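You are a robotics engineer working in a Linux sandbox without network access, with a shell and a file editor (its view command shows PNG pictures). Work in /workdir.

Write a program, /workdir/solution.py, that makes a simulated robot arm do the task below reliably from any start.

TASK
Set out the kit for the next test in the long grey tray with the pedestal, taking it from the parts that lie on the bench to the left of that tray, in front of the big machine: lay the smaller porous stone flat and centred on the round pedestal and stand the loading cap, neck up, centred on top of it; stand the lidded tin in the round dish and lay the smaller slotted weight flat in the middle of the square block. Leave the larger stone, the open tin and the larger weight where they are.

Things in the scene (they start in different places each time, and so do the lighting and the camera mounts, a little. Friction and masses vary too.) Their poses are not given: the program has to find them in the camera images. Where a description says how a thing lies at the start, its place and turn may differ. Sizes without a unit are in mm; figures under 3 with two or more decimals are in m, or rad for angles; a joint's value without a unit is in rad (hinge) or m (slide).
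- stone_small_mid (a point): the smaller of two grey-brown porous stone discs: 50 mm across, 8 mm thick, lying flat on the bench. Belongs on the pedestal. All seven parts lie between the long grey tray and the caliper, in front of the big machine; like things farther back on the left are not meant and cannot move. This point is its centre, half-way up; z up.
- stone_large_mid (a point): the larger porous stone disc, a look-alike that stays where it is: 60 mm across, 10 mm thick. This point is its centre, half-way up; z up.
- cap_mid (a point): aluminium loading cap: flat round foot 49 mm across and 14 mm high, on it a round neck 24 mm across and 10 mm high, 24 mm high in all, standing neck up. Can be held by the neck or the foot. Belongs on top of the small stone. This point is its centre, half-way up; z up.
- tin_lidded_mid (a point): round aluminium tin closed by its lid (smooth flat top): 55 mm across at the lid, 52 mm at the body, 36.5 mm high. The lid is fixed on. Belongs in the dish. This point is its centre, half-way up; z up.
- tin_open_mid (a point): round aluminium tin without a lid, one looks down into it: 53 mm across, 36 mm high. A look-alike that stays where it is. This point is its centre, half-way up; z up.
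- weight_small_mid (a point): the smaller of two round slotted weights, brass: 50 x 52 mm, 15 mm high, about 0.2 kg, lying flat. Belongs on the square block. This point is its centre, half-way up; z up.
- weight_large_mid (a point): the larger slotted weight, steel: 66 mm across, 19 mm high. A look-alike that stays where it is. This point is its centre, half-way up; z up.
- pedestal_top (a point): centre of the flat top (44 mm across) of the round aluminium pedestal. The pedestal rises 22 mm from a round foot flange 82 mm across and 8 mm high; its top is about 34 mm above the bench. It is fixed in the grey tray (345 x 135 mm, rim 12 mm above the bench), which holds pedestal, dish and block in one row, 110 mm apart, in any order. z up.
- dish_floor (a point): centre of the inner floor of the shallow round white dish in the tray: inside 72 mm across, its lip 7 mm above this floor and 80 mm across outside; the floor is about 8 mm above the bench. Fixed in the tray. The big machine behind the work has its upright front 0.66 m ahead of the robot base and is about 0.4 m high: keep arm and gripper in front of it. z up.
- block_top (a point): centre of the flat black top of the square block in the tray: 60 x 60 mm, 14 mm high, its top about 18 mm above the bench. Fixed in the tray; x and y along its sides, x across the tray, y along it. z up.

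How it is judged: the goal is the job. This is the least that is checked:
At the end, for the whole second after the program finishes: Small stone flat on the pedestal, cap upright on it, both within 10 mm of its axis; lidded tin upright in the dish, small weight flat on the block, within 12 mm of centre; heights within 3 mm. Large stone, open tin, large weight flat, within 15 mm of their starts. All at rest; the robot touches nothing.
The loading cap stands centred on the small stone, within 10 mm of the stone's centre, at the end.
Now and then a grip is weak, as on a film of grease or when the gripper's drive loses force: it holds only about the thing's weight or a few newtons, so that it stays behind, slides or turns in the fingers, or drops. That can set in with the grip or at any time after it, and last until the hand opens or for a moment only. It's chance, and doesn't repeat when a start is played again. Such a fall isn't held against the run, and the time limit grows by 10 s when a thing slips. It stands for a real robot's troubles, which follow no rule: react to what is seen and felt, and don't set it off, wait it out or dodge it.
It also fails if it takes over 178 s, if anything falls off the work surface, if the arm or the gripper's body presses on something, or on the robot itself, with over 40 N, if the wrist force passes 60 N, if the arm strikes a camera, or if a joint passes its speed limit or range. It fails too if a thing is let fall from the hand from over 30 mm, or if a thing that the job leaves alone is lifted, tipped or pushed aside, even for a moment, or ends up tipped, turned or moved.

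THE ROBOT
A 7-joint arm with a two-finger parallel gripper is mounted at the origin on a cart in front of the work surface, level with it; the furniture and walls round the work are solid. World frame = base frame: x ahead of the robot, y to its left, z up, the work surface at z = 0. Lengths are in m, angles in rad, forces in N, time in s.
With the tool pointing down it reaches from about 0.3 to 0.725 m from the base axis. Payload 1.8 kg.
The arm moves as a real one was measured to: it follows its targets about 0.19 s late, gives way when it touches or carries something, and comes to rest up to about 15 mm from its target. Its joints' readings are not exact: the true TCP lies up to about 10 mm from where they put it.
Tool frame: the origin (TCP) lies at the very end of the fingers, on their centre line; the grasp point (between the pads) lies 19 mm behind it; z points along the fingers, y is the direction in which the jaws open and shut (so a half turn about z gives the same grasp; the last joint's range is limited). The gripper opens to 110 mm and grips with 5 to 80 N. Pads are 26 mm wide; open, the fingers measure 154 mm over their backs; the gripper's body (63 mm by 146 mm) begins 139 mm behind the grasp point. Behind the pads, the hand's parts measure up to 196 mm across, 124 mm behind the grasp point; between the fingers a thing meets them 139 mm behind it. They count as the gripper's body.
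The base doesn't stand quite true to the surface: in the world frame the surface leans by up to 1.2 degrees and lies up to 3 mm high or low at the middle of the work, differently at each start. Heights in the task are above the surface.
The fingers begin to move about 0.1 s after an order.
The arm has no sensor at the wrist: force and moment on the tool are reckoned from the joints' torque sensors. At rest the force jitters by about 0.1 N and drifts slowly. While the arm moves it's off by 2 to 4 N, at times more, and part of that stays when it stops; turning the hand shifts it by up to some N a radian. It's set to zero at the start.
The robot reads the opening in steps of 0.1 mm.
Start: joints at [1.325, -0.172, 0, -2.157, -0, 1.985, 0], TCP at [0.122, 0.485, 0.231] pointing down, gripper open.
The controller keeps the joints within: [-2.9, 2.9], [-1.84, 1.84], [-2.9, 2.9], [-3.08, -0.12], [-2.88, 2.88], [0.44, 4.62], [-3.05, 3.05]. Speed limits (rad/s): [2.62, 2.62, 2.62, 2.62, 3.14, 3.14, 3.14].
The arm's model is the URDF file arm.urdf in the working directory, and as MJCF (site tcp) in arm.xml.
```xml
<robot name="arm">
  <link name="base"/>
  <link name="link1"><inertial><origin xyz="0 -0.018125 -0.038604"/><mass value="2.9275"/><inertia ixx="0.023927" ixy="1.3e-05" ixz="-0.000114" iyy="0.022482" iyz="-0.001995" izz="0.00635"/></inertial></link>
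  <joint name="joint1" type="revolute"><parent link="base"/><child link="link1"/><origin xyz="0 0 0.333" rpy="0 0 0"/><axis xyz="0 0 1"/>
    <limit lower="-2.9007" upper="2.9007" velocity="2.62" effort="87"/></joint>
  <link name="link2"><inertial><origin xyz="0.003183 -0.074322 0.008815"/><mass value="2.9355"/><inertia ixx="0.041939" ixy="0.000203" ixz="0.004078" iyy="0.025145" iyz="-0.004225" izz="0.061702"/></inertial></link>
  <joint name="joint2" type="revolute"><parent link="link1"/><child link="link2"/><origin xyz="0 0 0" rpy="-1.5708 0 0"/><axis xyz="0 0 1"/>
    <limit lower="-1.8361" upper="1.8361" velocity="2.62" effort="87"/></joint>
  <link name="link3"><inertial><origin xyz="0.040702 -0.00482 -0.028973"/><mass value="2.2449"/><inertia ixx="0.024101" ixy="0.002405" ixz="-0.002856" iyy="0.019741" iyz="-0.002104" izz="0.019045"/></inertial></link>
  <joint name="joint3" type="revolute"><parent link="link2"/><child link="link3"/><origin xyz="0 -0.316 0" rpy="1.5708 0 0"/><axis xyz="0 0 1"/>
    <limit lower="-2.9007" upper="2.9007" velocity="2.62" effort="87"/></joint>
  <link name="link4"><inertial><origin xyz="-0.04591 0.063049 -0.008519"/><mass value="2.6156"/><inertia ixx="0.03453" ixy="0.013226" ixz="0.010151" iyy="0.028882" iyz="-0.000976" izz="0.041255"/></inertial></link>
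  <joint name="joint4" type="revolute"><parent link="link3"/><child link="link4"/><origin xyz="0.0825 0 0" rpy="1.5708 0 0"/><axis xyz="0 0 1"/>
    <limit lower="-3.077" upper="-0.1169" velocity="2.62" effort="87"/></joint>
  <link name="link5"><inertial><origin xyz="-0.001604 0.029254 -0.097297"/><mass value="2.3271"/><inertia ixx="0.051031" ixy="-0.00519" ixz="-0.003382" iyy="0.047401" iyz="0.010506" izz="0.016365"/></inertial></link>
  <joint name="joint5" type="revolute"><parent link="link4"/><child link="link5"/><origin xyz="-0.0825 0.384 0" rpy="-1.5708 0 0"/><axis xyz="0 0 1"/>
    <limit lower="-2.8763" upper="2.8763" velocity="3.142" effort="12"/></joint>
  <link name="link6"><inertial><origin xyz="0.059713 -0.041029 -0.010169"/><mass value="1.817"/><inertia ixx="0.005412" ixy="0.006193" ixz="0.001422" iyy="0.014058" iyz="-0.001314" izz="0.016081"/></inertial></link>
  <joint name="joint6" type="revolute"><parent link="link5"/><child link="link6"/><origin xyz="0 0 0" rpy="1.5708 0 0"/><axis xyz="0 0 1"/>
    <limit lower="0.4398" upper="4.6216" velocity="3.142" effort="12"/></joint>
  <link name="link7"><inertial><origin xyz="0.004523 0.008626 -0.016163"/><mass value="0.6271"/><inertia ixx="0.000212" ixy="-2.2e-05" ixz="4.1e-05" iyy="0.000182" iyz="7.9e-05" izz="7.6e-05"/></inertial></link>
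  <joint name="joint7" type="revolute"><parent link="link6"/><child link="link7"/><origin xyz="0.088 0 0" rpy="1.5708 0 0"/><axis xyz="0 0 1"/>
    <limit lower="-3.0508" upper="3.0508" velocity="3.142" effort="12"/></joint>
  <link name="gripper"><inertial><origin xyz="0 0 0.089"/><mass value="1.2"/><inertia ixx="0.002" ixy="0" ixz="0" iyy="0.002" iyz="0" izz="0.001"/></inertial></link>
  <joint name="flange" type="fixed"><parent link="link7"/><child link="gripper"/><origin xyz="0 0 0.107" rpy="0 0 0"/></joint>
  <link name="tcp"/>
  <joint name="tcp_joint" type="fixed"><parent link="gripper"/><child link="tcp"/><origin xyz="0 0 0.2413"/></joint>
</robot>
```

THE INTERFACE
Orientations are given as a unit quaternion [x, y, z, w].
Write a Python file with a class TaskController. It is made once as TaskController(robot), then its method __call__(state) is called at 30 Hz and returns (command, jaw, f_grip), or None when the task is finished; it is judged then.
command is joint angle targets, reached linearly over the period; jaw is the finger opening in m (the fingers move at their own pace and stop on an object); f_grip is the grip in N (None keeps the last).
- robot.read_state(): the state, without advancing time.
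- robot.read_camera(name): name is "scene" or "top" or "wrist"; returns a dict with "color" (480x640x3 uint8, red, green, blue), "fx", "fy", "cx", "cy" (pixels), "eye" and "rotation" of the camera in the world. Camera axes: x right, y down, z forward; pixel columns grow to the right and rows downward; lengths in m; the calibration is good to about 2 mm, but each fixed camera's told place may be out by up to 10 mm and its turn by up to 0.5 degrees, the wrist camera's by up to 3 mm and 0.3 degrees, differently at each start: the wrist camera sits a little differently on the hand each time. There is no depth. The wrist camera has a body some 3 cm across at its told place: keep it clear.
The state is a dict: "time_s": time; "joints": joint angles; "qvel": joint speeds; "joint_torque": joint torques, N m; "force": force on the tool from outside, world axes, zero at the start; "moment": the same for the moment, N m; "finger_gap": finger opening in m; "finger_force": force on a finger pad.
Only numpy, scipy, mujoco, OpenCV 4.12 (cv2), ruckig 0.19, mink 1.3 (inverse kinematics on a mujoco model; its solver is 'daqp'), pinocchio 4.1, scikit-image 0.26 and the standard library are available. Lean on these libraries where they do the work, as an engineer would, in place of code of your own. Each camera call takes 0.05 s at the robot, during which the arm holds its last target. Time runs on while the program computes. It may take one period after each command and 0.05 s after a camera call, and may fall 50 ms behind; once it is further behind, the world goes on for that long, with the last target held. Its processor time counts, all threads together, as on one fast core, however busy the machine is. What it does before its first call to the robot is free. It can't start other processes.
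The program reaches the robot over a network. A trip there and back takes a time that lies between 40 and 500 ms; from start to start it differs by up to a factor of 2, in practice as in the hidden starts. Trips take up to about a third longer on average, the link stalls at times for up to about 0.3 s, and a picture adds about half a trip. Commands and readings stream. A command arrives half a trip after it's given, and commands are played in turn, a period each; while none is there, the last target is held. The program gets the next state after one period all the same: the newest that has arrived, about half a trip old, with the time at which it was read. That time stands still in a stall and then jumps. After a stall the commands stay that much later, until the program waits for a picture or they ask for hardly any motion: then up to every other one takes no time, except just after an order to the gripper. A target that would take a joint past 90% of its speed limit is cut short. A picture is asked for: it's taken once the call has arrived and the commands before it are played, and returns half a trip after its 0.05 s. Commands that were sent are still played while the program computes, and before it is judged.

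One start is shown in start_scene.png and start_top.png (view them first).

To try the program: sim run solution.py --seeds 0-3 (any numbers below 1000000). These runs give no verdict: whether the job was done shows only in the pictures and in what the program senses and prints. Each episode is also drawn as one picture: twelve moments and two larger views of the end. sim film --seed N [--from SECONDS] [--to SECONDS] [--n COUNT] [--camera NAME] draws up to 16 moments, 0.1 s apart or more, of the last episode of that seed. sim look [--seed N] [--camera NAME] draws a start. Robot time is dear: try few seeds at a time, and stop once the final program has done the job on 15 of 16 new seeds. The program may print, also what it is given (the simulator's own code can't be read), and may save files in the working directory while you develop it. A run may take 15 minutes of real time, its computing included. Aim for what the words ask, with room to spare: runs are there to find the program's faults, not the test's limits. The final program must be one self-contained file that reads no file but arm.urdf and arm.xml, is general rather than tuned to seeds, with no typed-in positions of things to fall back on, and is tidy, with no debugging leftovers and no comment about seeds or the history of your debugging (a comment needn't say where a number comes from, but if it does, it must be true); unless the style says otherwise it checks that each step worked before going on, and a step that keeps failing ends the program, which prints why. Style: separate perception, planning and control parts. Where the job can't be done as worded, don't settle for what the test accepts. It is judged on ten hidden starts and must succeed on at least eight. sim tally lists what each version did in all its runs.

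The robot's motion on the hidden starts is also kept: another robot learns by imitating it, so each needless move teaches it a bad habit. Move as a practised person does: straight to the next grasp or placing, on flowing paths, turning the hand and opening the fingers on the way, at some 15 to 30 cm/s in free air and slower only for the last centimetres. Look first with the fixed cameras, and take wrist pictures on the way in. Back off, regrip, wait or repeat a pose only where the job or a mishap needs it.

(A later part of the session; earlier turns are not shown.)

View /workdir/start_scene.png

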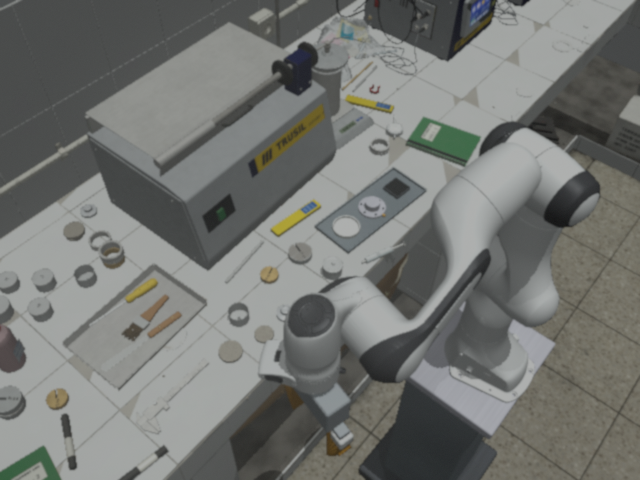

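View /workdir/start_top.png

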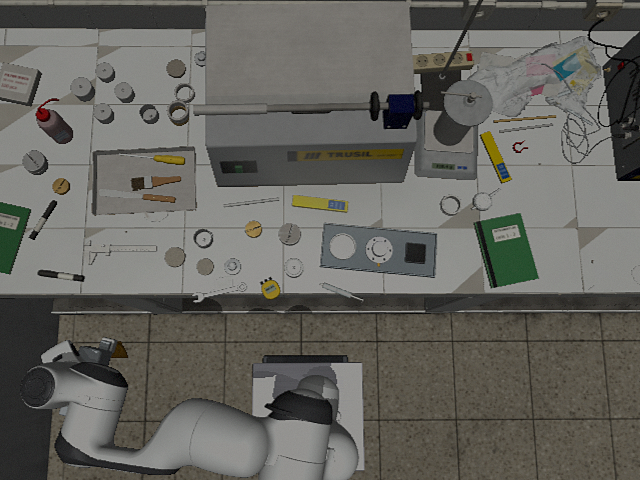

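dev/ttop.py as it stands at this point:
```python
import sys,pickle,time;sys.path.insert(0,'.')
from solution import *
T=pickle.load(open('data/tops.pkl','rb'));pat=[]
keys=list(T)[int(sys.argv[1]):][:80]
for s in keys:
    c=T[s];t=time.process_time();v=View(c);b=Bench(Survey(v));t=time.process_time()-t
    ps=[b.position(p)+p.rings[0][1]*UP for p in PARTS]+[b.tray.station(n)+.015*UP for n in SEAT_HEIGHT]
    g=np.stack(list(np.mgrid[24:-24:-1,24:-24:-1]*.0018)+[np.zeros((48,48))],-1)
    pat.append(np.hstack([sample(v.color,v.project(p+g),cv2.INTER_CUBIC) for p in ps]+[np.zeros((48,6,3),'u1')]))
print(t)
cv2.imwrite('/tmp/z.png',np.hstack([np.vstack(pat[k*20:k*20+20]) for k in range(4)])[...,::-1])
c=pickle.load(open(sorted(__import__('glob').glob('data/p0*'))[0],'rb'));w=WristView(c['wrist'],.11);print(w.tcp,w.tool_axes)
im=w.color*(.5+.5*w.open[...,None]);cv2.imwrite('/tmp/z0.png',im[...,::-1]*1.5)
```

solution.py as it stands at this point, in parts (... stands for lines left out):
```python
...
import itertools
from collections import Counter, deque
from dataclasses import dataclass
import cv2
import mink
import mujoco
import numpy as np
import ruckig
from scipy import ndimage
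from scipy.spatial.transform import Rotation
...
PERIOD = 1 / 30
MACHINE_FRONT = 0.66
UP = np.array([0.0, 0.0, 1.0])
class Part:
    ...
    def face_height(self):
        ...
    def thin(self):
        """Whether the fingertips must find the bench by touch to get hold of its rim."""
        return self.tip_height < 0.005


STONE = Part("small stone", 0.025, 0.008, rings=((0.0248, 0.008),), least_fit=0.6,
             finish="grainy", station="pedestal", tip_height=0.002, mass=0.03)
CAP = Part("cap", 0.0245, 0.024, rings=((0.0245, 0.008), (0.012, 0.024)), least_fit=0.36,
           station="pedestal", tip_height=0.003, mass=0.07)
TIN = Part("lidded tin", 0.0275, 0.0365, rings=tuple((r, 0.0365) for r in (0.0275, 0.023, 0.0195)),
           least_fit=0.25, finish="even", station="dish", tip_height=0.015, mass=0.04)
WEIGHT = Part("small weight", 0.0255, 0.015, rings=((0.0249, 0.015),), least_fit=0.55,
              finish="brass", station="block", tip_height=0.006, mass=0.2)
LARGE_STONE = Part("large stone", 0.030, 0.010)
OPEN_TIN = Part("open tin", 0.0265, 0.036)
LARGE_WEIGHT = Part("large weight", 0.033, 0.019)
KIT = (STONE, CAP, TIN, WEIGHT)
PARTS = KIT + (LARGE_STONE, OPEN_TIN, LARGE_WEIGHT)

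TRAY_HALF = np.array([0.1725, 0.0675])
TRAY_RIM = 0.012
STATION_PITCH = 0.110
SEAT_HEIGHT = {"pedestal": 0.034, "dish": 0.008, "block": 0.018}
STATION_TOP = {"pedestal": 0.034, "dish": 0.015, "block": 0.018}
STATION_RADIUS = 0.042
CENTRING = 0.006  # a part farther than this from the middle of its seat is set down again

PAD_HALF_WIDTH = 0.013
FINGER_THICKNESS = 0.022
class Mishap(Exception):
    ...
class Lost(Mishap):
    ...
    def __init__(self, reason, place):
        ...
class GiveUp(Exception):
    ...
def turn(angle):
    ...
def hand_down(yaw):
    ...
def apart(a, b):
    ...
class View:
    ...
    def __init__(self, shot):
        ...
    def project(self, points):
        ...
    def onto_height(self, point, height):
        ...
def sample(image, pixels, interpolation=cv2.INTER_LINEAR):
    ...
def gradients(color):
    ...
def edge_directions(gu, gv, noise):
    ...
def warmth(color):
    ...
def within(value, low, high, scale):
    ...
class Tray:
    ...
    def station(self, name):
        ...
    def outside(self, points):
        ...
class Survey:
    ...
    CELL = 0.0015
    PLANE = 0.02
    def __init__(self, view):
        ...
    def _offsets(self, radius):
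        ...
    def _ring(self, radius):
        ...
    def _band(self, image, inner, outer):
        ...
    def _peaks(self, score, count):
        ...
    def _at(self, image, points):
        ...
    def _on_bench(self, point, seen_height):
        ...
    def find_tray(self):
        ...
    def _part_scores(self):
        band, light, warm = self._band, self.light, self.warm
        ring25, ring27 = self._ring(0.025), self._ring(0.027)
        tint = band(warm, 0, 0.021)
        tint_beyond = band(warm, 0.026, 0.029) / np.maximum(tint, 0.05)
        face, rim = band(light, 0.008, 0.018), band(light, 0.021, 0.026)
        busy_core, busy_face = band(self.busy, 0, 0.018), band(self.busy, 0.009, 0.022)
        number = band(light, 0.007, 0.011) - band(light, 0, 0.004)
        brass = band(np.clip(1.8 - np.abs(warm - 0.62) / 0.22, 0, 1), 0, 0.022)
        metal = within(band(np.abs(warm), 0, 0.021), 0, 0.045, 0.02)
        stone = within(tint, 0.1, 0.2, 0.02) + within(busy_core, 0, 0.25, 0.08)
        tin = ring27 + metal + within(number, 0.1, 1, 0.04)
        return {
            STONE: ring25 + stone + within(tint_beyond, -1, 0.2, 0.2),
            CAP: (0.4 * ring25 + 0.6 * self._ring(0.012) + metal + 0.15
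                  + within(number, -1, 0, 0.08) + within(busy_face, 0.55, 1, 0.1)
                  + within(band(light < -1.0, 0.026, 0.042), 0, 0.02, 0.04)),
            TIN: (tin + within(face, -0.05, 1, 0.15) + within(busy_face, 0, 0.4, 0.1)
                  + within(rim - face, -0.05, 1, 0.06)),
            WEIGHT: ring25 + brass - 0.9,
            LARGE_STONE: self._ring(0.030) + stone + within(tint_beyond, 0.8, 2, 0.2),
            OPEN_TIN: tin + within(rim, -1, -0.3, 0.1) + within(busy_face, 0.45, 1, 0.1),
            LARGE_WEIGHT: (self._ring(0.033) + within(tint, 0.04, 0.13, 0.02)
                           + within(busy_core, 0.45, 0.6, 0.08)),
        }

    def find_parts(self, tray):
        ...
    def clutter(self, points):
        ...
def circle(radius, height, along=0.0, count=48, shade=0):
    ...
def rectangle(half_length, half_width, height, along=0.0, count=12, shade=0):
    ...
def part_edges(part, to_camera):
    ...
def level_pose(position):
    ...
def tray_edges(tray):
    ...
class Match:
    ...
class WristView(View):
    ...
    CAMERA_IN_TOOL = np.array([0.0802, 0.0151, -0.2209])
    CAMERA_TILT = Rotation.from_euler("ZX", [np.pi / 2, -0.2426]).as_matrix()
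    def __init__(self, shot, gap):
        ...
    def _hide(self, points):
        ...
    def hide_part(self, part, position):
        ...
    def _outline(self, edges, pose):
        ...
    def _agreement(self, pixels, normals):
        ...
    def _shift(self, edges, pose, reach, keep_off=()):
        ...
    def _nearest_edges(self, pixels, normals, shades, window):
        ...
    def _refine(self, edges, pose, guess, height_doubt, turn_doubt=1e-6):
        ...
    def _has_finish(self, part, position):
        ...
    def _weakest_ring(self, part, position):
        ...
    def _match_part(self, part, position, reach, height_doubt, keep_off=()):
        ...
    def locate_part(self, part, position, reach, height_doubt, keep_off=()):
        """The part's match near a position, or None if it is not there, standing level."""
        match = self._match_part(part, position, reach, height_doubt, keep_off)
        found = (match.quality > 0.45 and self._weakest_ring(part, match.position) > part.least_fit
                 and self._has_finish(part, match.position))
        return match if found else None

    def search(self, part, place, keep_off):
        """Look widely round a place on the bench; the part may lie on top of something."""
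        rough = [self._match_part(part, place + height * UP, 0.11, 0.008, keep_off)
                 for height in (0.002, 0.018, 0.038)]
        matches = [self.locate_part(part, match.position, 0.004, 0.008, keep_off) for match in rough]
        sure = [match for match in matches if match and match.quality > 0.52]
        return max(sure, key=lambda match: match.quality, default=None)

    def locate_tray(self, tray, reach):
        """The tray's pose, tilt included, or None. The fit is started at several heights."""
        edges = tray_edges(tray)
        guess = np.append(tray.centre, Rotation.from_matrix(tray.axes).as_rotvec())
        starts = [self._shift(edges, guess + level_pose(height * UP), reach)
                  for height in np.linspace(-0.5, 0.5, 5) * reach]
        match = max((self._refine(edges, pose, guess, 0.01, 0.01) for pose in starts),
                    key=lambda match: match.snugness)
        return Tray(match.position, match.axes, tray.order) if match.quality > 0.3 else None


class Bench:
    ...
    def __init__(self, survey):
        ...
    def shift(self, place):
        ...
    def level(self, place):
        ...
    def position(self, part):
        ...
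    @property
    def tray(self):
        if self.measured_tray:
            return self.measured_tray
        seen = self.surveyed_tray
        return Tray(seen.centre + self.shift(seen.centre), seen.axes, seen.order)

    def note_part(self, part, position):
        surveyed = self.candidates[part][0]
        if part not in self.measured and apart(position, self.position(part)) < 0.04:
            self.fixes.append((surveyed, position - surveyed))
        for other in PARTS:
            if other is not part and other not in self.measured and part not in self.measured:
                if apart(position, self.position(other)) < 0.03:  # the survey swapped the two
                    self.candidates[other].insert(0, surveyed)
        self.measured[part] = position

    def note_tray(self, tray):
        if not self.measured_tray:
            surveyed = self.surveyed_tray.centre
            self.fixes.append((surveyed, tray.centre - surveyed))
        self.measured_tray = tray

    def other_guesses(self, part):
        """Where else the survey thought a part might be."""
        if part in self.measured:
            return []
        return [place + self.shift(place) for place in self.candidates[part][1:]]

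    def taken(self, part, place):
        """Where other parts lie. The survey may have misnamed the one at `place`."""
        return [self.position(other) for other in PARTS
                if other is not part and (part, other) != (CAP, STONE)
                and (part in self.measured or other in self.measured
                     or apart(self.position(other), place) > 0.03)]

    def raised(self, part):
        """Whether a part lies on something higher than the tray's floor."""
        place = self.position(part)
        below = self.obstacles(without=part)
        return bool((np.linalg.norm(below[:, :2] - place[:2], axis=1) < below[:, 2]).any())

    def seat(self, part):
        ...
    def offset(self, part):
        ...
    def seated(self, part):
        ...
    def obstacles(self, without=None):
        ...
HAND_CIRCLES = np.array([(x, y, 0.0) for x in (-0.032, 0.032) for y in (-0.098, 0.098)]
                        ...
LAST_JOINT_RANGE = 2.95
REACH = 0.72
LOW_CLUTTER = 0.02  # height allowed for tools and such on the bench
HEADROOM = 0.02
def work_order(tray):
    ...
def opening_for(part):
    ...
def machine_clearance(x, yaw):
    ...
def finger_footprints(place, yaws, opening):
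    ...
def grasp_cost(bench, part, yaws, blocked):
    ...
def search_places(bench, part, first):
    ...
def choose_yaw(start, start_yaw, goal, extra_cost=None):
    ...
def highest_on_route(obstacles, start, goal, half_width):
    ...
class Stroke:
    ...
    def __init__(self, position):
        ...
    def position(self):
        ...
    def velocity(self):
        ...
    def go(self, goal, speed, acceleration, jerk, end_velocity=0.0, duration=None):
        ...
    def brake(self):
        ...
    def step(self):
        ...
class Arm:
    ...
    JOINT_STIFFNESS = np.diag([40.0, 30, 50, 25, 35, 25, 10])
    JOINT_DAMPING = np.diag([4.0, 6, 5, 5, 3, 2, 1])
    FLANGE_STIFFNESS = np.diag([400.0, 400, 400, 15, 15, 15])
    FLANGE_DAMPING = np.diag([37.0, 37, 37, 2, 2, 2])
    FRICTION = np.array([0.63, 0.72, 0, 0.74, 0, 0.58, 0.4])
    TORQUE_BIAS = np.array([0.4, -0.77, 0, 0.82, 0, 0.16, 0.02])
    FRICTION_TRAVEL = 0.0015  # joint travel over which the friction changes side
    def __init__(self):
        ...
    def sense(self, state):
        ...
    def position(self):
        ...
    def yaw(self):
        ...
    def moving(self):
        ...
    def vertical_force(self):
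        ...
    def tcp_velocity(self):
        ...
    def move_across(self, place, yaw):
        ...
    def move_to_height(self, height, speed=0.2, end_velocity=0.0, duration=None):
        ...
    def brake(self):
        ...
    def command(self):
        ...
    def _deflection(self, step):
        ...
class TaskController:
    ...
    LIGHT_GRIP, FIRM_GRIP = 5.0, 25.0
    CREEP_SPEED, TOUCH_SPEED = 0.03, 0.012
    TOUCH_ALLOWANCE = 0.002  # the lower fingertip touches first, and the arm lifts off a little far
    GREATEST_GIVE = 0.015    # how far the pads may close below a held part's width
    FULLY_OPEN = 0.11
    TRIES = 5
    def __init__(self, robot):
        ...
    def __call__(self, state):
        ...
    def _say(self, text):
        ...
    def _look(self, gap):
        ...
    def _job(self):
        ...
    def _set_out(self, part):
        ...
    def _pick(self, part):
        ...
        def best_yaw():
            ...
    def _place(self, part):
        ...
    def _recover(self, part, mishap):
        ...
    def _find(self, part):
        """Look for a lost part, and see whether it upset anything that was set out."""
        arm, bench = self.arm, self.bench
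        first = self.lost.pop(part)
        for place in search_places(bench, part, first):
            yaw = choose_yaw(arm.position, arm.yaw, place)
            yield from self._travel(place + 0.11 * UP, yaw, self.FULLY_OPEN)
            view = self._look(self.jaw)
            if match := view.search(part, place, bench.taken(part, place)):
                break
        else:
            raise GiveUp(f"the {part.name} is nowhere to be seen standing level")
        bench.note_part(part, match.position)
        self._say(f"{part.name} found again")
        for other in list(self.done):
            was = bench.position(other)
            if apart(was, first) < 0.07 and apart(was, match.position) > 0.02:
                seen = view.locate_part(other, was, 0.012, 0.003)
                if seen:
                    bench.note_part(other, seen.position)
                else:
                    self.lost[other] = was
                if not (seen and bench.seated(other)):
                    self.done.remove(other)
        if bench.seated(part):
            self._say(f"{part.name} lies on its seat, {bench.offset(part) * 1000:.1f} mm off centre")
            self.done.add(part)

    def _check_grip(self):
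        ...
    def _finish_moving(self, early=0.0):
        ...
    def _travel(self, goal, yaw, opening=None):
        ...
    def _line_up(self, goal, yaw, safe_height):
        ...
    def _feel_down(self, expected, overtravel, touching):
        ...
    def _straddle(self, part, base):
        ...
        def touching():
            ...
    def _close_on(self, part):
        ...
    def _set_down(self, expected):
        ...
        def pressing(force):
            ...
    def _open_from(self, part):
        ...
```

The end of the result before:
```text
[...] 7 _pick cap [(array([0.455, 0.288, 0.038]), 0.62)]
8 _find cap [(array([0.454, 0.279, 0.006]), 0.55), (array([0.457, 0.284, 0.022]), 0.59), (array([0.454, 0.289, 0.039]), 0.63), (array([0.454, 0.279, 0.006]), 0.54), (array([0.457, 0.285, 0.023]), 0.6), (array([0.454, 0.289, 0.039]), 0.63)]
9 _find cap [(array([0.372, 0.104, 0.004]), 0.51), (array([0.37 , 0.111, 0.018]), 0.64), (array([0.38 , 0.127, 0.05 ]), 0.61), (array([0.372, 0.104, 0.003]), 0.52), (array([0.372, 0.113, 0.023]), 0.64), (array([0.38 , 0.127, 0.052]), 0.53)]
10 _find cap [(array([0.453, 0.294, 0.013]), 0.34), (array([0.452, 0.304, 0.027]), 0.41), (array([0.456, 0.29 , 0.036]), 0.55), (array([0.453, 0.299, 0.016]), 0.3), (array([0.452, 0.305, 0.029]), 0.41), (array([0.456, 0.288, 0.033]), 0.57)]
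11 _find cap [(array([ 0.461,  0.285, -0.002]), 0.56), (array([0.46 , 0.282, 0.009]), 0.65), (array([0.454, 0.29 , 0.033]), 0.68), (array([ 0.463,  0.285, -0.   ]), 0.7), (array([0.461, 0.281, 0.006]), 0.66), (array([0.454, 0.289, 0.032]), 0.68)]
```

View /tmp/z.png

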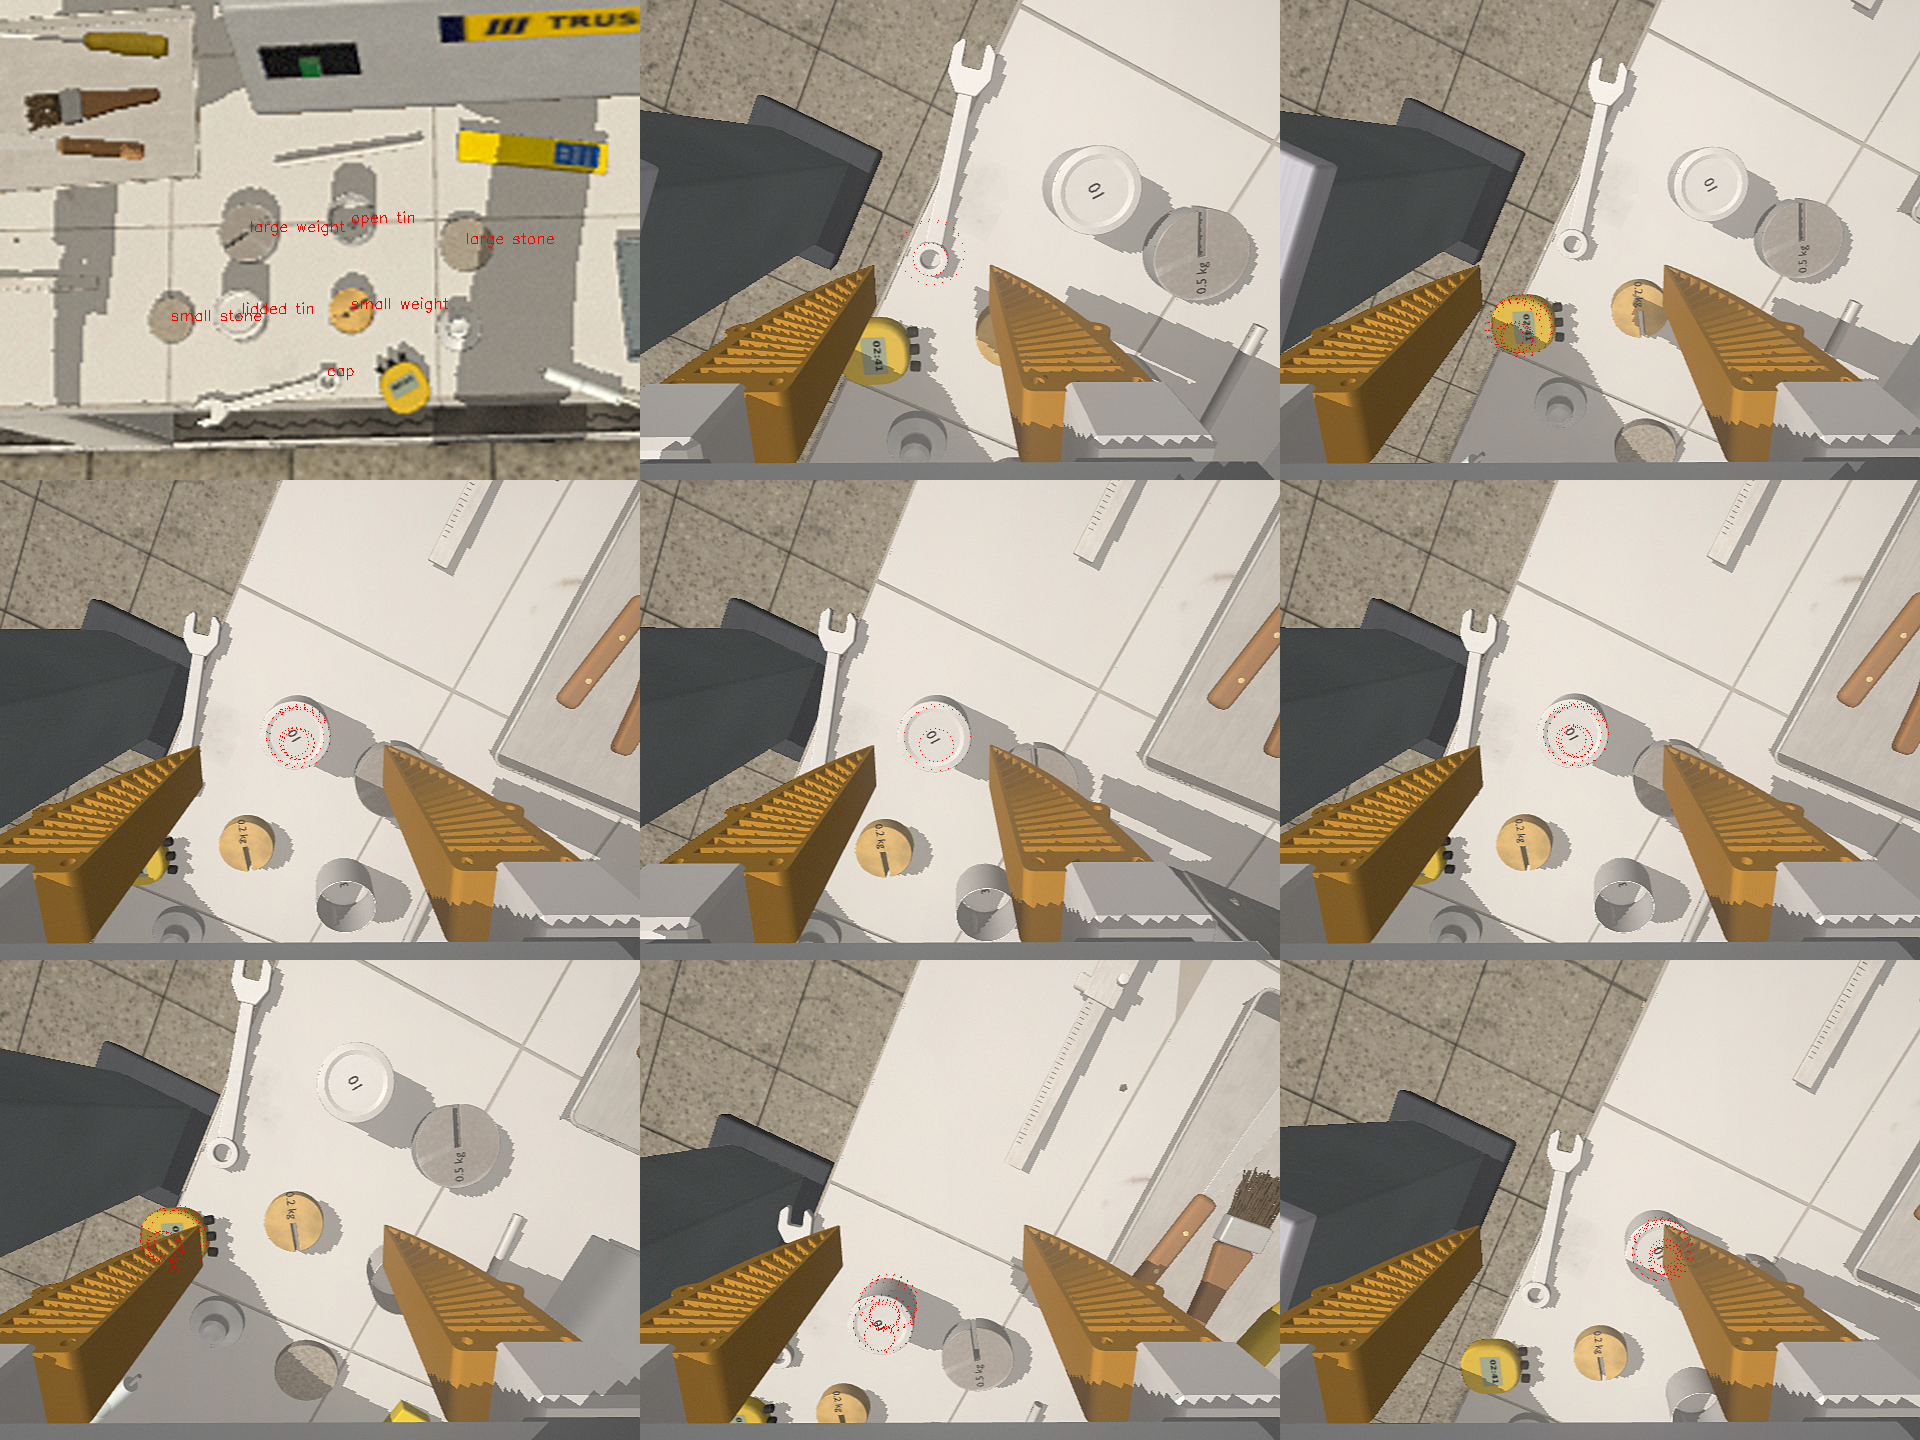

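```bash
cd /workdir; python - <<'E'
s=open('solution.py').read()
def rep(a,b,n=1):
    global s
    assert s.count(a)>=1,a
    s=s.replace(a,b)
def block(start,end,new):
    global s
    a=s.index(start);b=s.index(end,a) if end else len(s);s=s[:a]+new+s[b:]
rep("LARGE_WEIGHT)\n\nTRAY_HALF","LARGE_WEIGHT)\nLOOK_ALIKE = {STONE: LARGE_STONE, TIN: OPEN_TIN}\n\nTRAY_HALF")
rep("least_fit=0.36","least_fit=0.42")
rep("self._ring(0.012) + metal + 0.15\n","self._ring(0.012) + metal + 0.15\n                  + within(ring25, 0.4, 1, 0.08)\n")
block('    def search(','    def locate_tray','''    def search(self, part, place, heights, keep_off):
        """Look widely round a place on the bench, at several heights; the best match first."""
        matches = []
        for height in heights:
            seen = list(keep_off)
            for _ in range(2):
                rough = self._match_part(part, place + height * UP, 0.11, 0.008, seen)
                seen.append(rough.position)
                match = self.locate_part(part, rough.position, 0.003, 0.008, keep_off)
                if match and match.quality > 0.55:
                    matches.append(match)
                    break
        return sorted(matches, key=lambda match: -match.snugness)

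''')
block('    def note_part','    def note_tray','''    def note_part(self, part, position):
        if part not in self.measured:
            surveyed, twin = self.candidates[part][0], LOOK_ALIKE.get(part)
            if apart(position, self.position(part)) < 0.04:
                self.fixes.append((surveyed, position - surveyed))
            elif twin and apart(position, self.position(twin)) < 0.04:
                self.candidates[twin].insert(0, surveyed)  # the survey had swapped the two
        self.measured[part] = position

''')
block('    def other_guesses','    def seat(','''    def taken(self, part):
        """Places where other parts lie, so that a match there cannot be this part."""
        free = {part, STONE} if part is CAP else {part}
        return [self.position(other) for other in PARTS if other not in free]

    def other_guesses(self, part):
        """Where else the survey thought a part might be."""
        if part in self.measured:
            return []
        guesses = [place + self.shift(place) for place in self.candidates[part][1:]]
        return [guess for guess in guesses
                if all(apart(guess, place) > 0.04 for place in self.taken(part, unsure=True))]

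    def support(self, part, place):
        """Height of the highest thing on which a part at this place could rest."""
        below = self.obstacles(without=part)
        near = np.linalg.norm(below[:, :2] - place[:2], axis=1) < below[:, 2] + part.radius
        on_tray = self.tray.outside(place) < part.radius
        return below[near, 3].max(initial=self.level(place) + on_tray * TRAY_RIM)

    def raised(self, part):
        """Whether a part lies on another or on a station."""
        below = self.obstacles(without=part)
        distance = np.linalg.norm(below[:, :2] - self.position(part)[:2], axis=1)
        return bool((distance < below[:, 2]).any())

''')
block('    def taken','    def other_guesses','''    def taken(self, part, place):
        """Where other parts lie. The survey may have mistaken a look-alike at `place`."""
        others = [other for other in PARTS if other is not part and (part, other) != (CAP, STONE)]
        twin = LOOK_ALIKE.get(part)
        if twin and part not in self.measured and apart(self.position(twin), place) < 0.04:
            others.remove(twin)
        return [self.position(other) for other in others]

''')
rep("self.taken(part, unsure=True)","self.taken(part, guess)")
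block('''            if match := view.search''','''        else:
            raise GiveUp(f"the {part.name} is nowhere''','''            heights = (0.002, 0.018, 0.038) if part in bench.measured else (0.0,)
            matches = [match for match in view.search(part, place, heights, bench.taken(part, place))
                       if match.position[2] < bench.support(part, match.position) + 0.012]
            if matches:
                match = matches[0]
                break
''')
open('solution.py','w').write(s)
t=open('dev/ttop.py').read().replace('p.rings[0][1]','p.face_height');open('dev/ttop.py','w').write(t)
E
python dev/ttop.py 0 2>/dev/null | head -1; cp /tmp/z.png /tmp/z1.png; python dev/ttop.py 80 2>/dev/null| head -1
```

View /tmp/z1.png

View /tmp/z.png

```text
0.2759012530000007
0.38371471099999965
```

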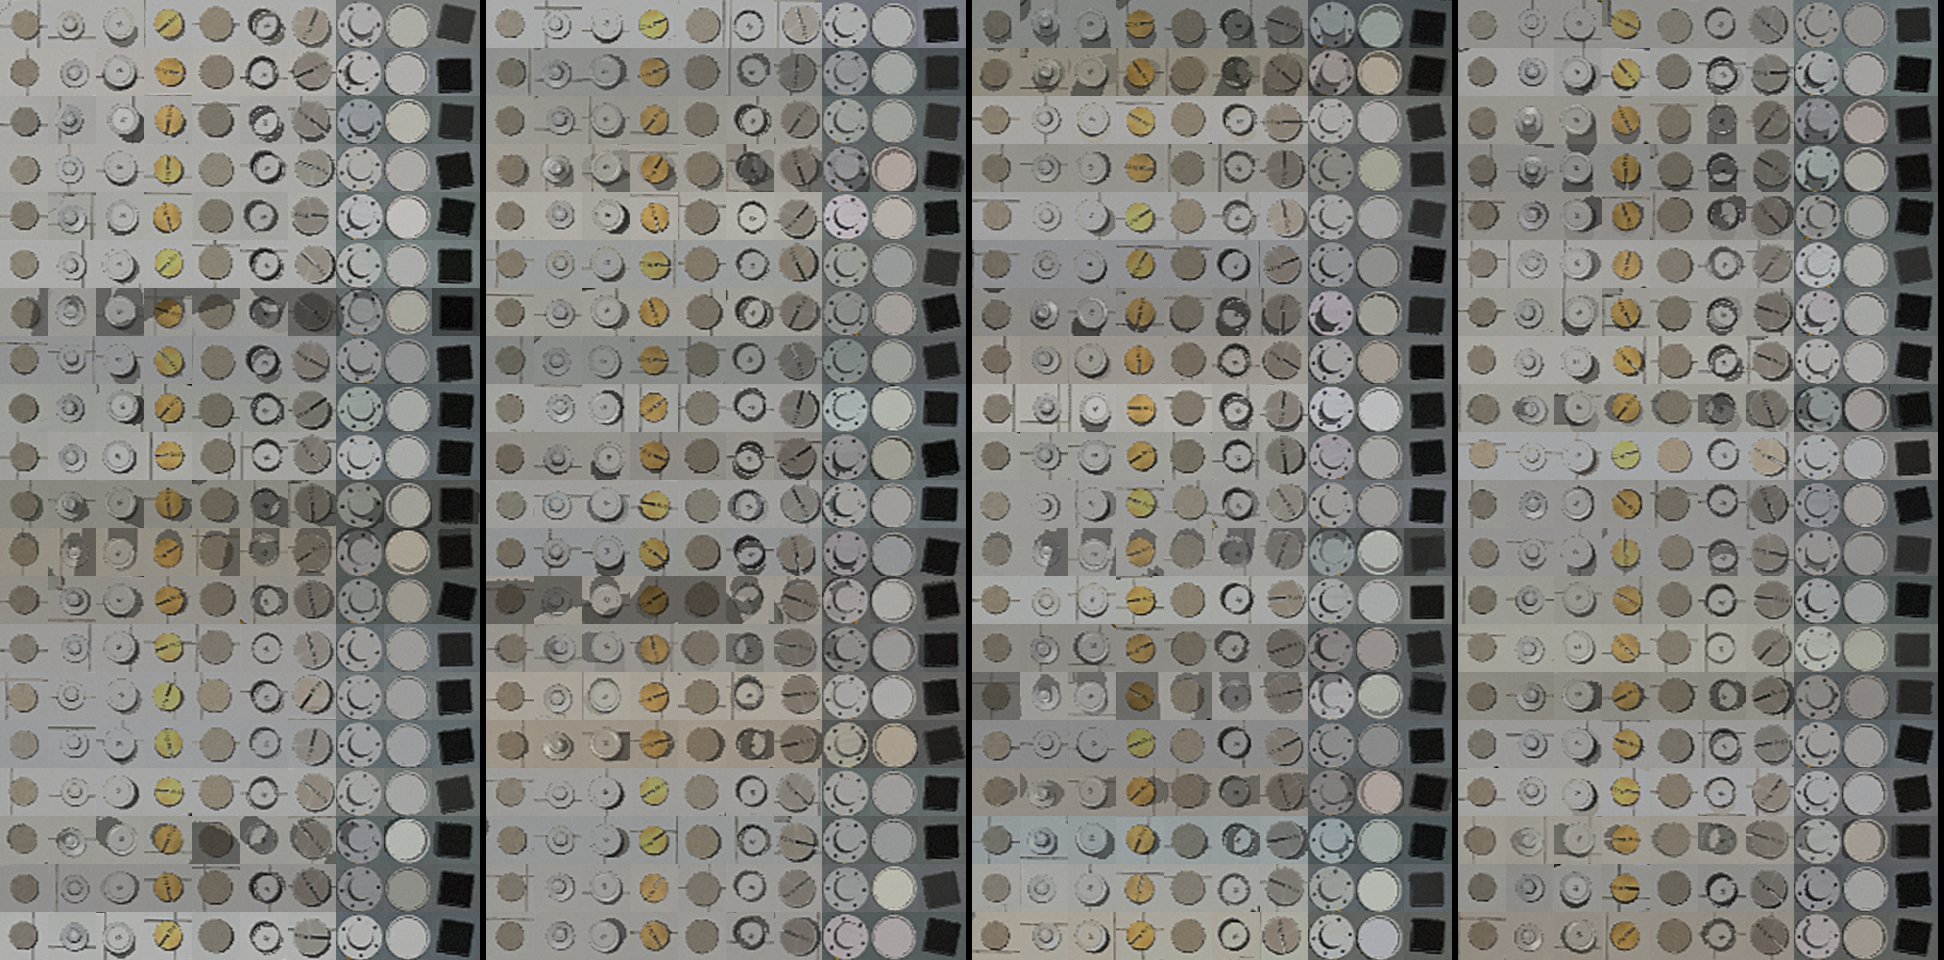

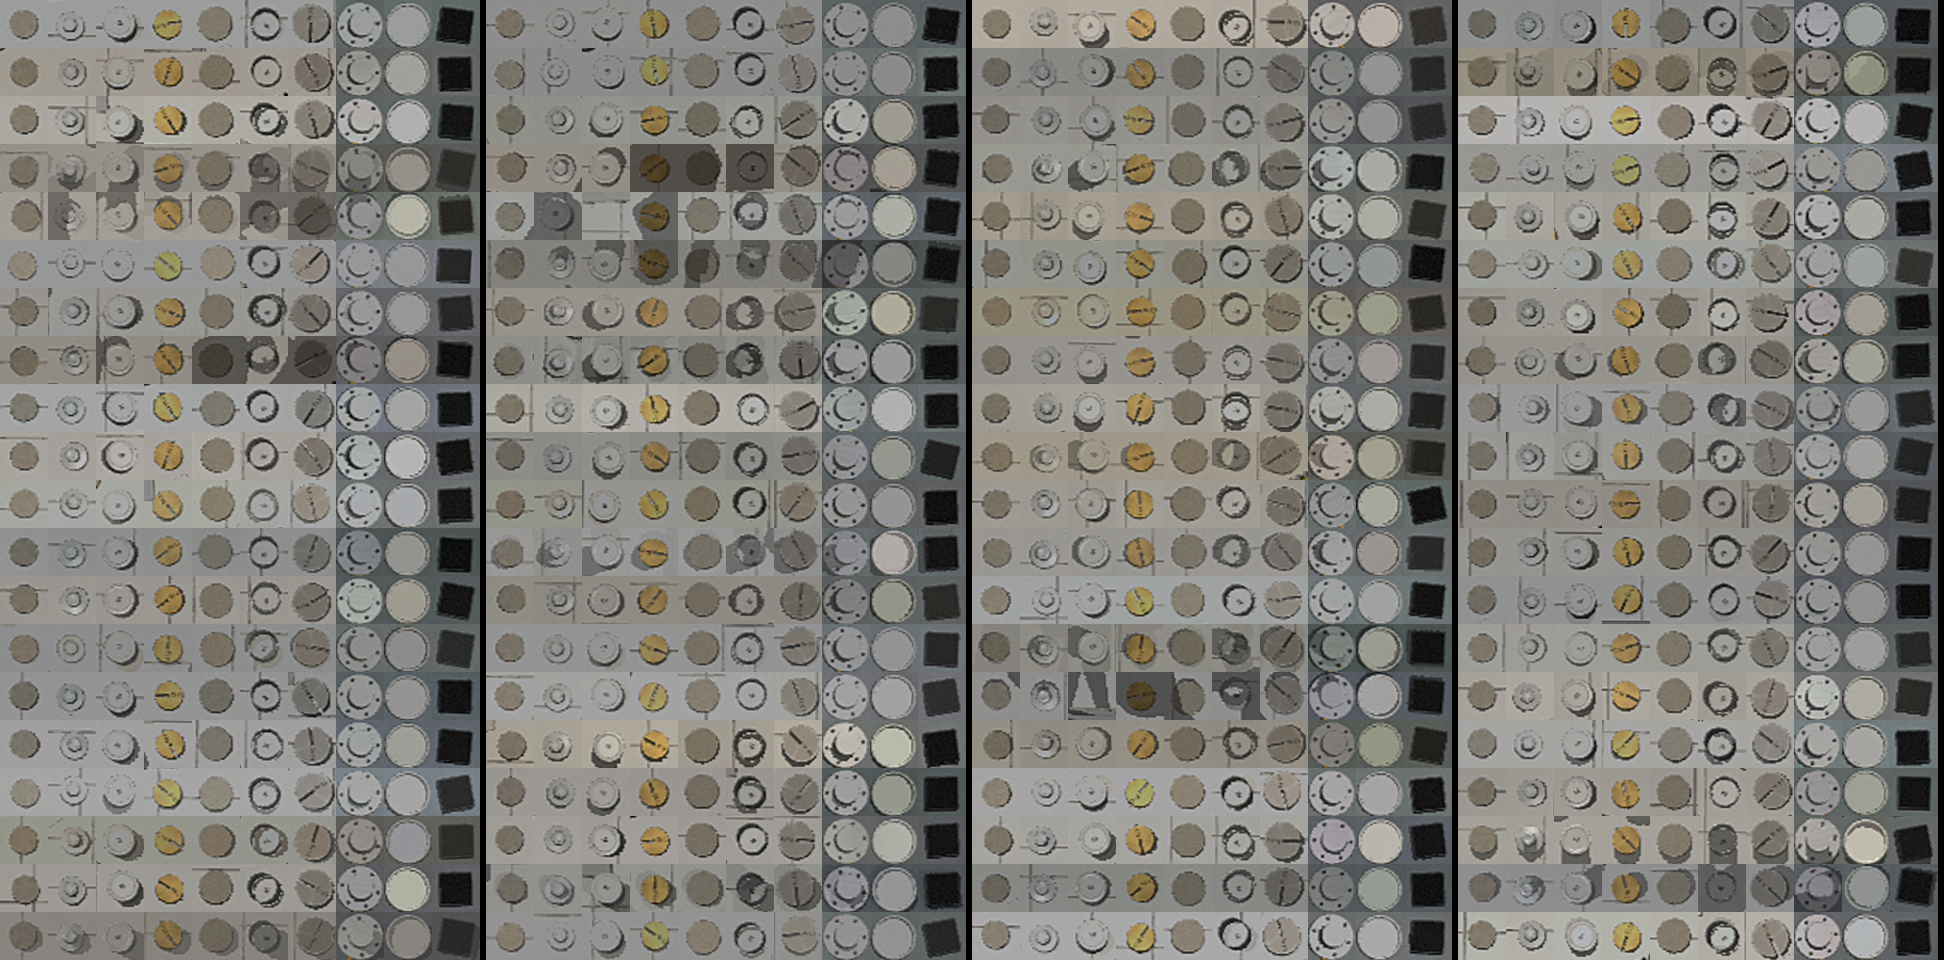

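```bash
cd /workdir; cat > dev/lab.py <<'E'
import sys,pickle,os;sys.path.insert(0,'.')
from solution import *
np.set_printoptions(precision=2,suppress=True,linewidth=220)
T=pickle.load(open('data/tops.pkl','rb'))
new={}
old=pickle.load(open('data/lab.pkl','rb')) if os.path.exists('data/lab.pkl') else None
M=[]
for s,c in T.items():
    sv=Survey(View(c));b=Bench(sv);new[s]=[b.position(p) for p in PARTS]
    if old:
        bad=[p.name for p,a,o in zip(PARTS,new[s],old[s]) if apart(a,o)>.012]
        if bad: print(s,bad,[np.array(b.candidates[p])[:,:2].ravel() for p in PARTS if p.name in bad])
if not old:
    pickle.dump(new,open('data/lab.pkl','wb'));ims=[]
    for s in (204,234):
        sv=Survey(View(T[s]));b=Bench(sv)
        for p in (CAP,TIN,OPEN_TIN): print(s,p.name,np.array(b.candidates[p])[:,:2].ravel())
        im=sample(sv.view.color,sv.view.project(sv.points),cv2.INTER_CUBIC)[::-1,::-1,::-1][:,60:480];ims.append(cv2.resize(im,None,fx=2.2,fy=2.2)*1.4)
    cv2.imwrite('/tmp/z.png',np.hstack(ims))
E
python dev/lab.py 2>/dev/null
```

View /tmp/z.png

```text
204 cap [0.42 0.38 0.52 0.34 0.42 0.04 0.54 0.19]
204 lidded tin [0.58 0.39 0.51 0.33 0.42 0.38 0.53 0.2 ]
204 open tin [0.51 0.33 0.42 0.38 0.53 0.2  0.42 0.04]
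234 cap [0.41 0.41 0.54 0.29 0.57 0.05 0.58 0.17]
234 lidded tin [0.38 0.54 0.38 0.4  0.59 0.48 0.39 0.19]
234 open tin [0.52 0.28 0.41 0.4  0.58 0.16 0.37 0.18]
```

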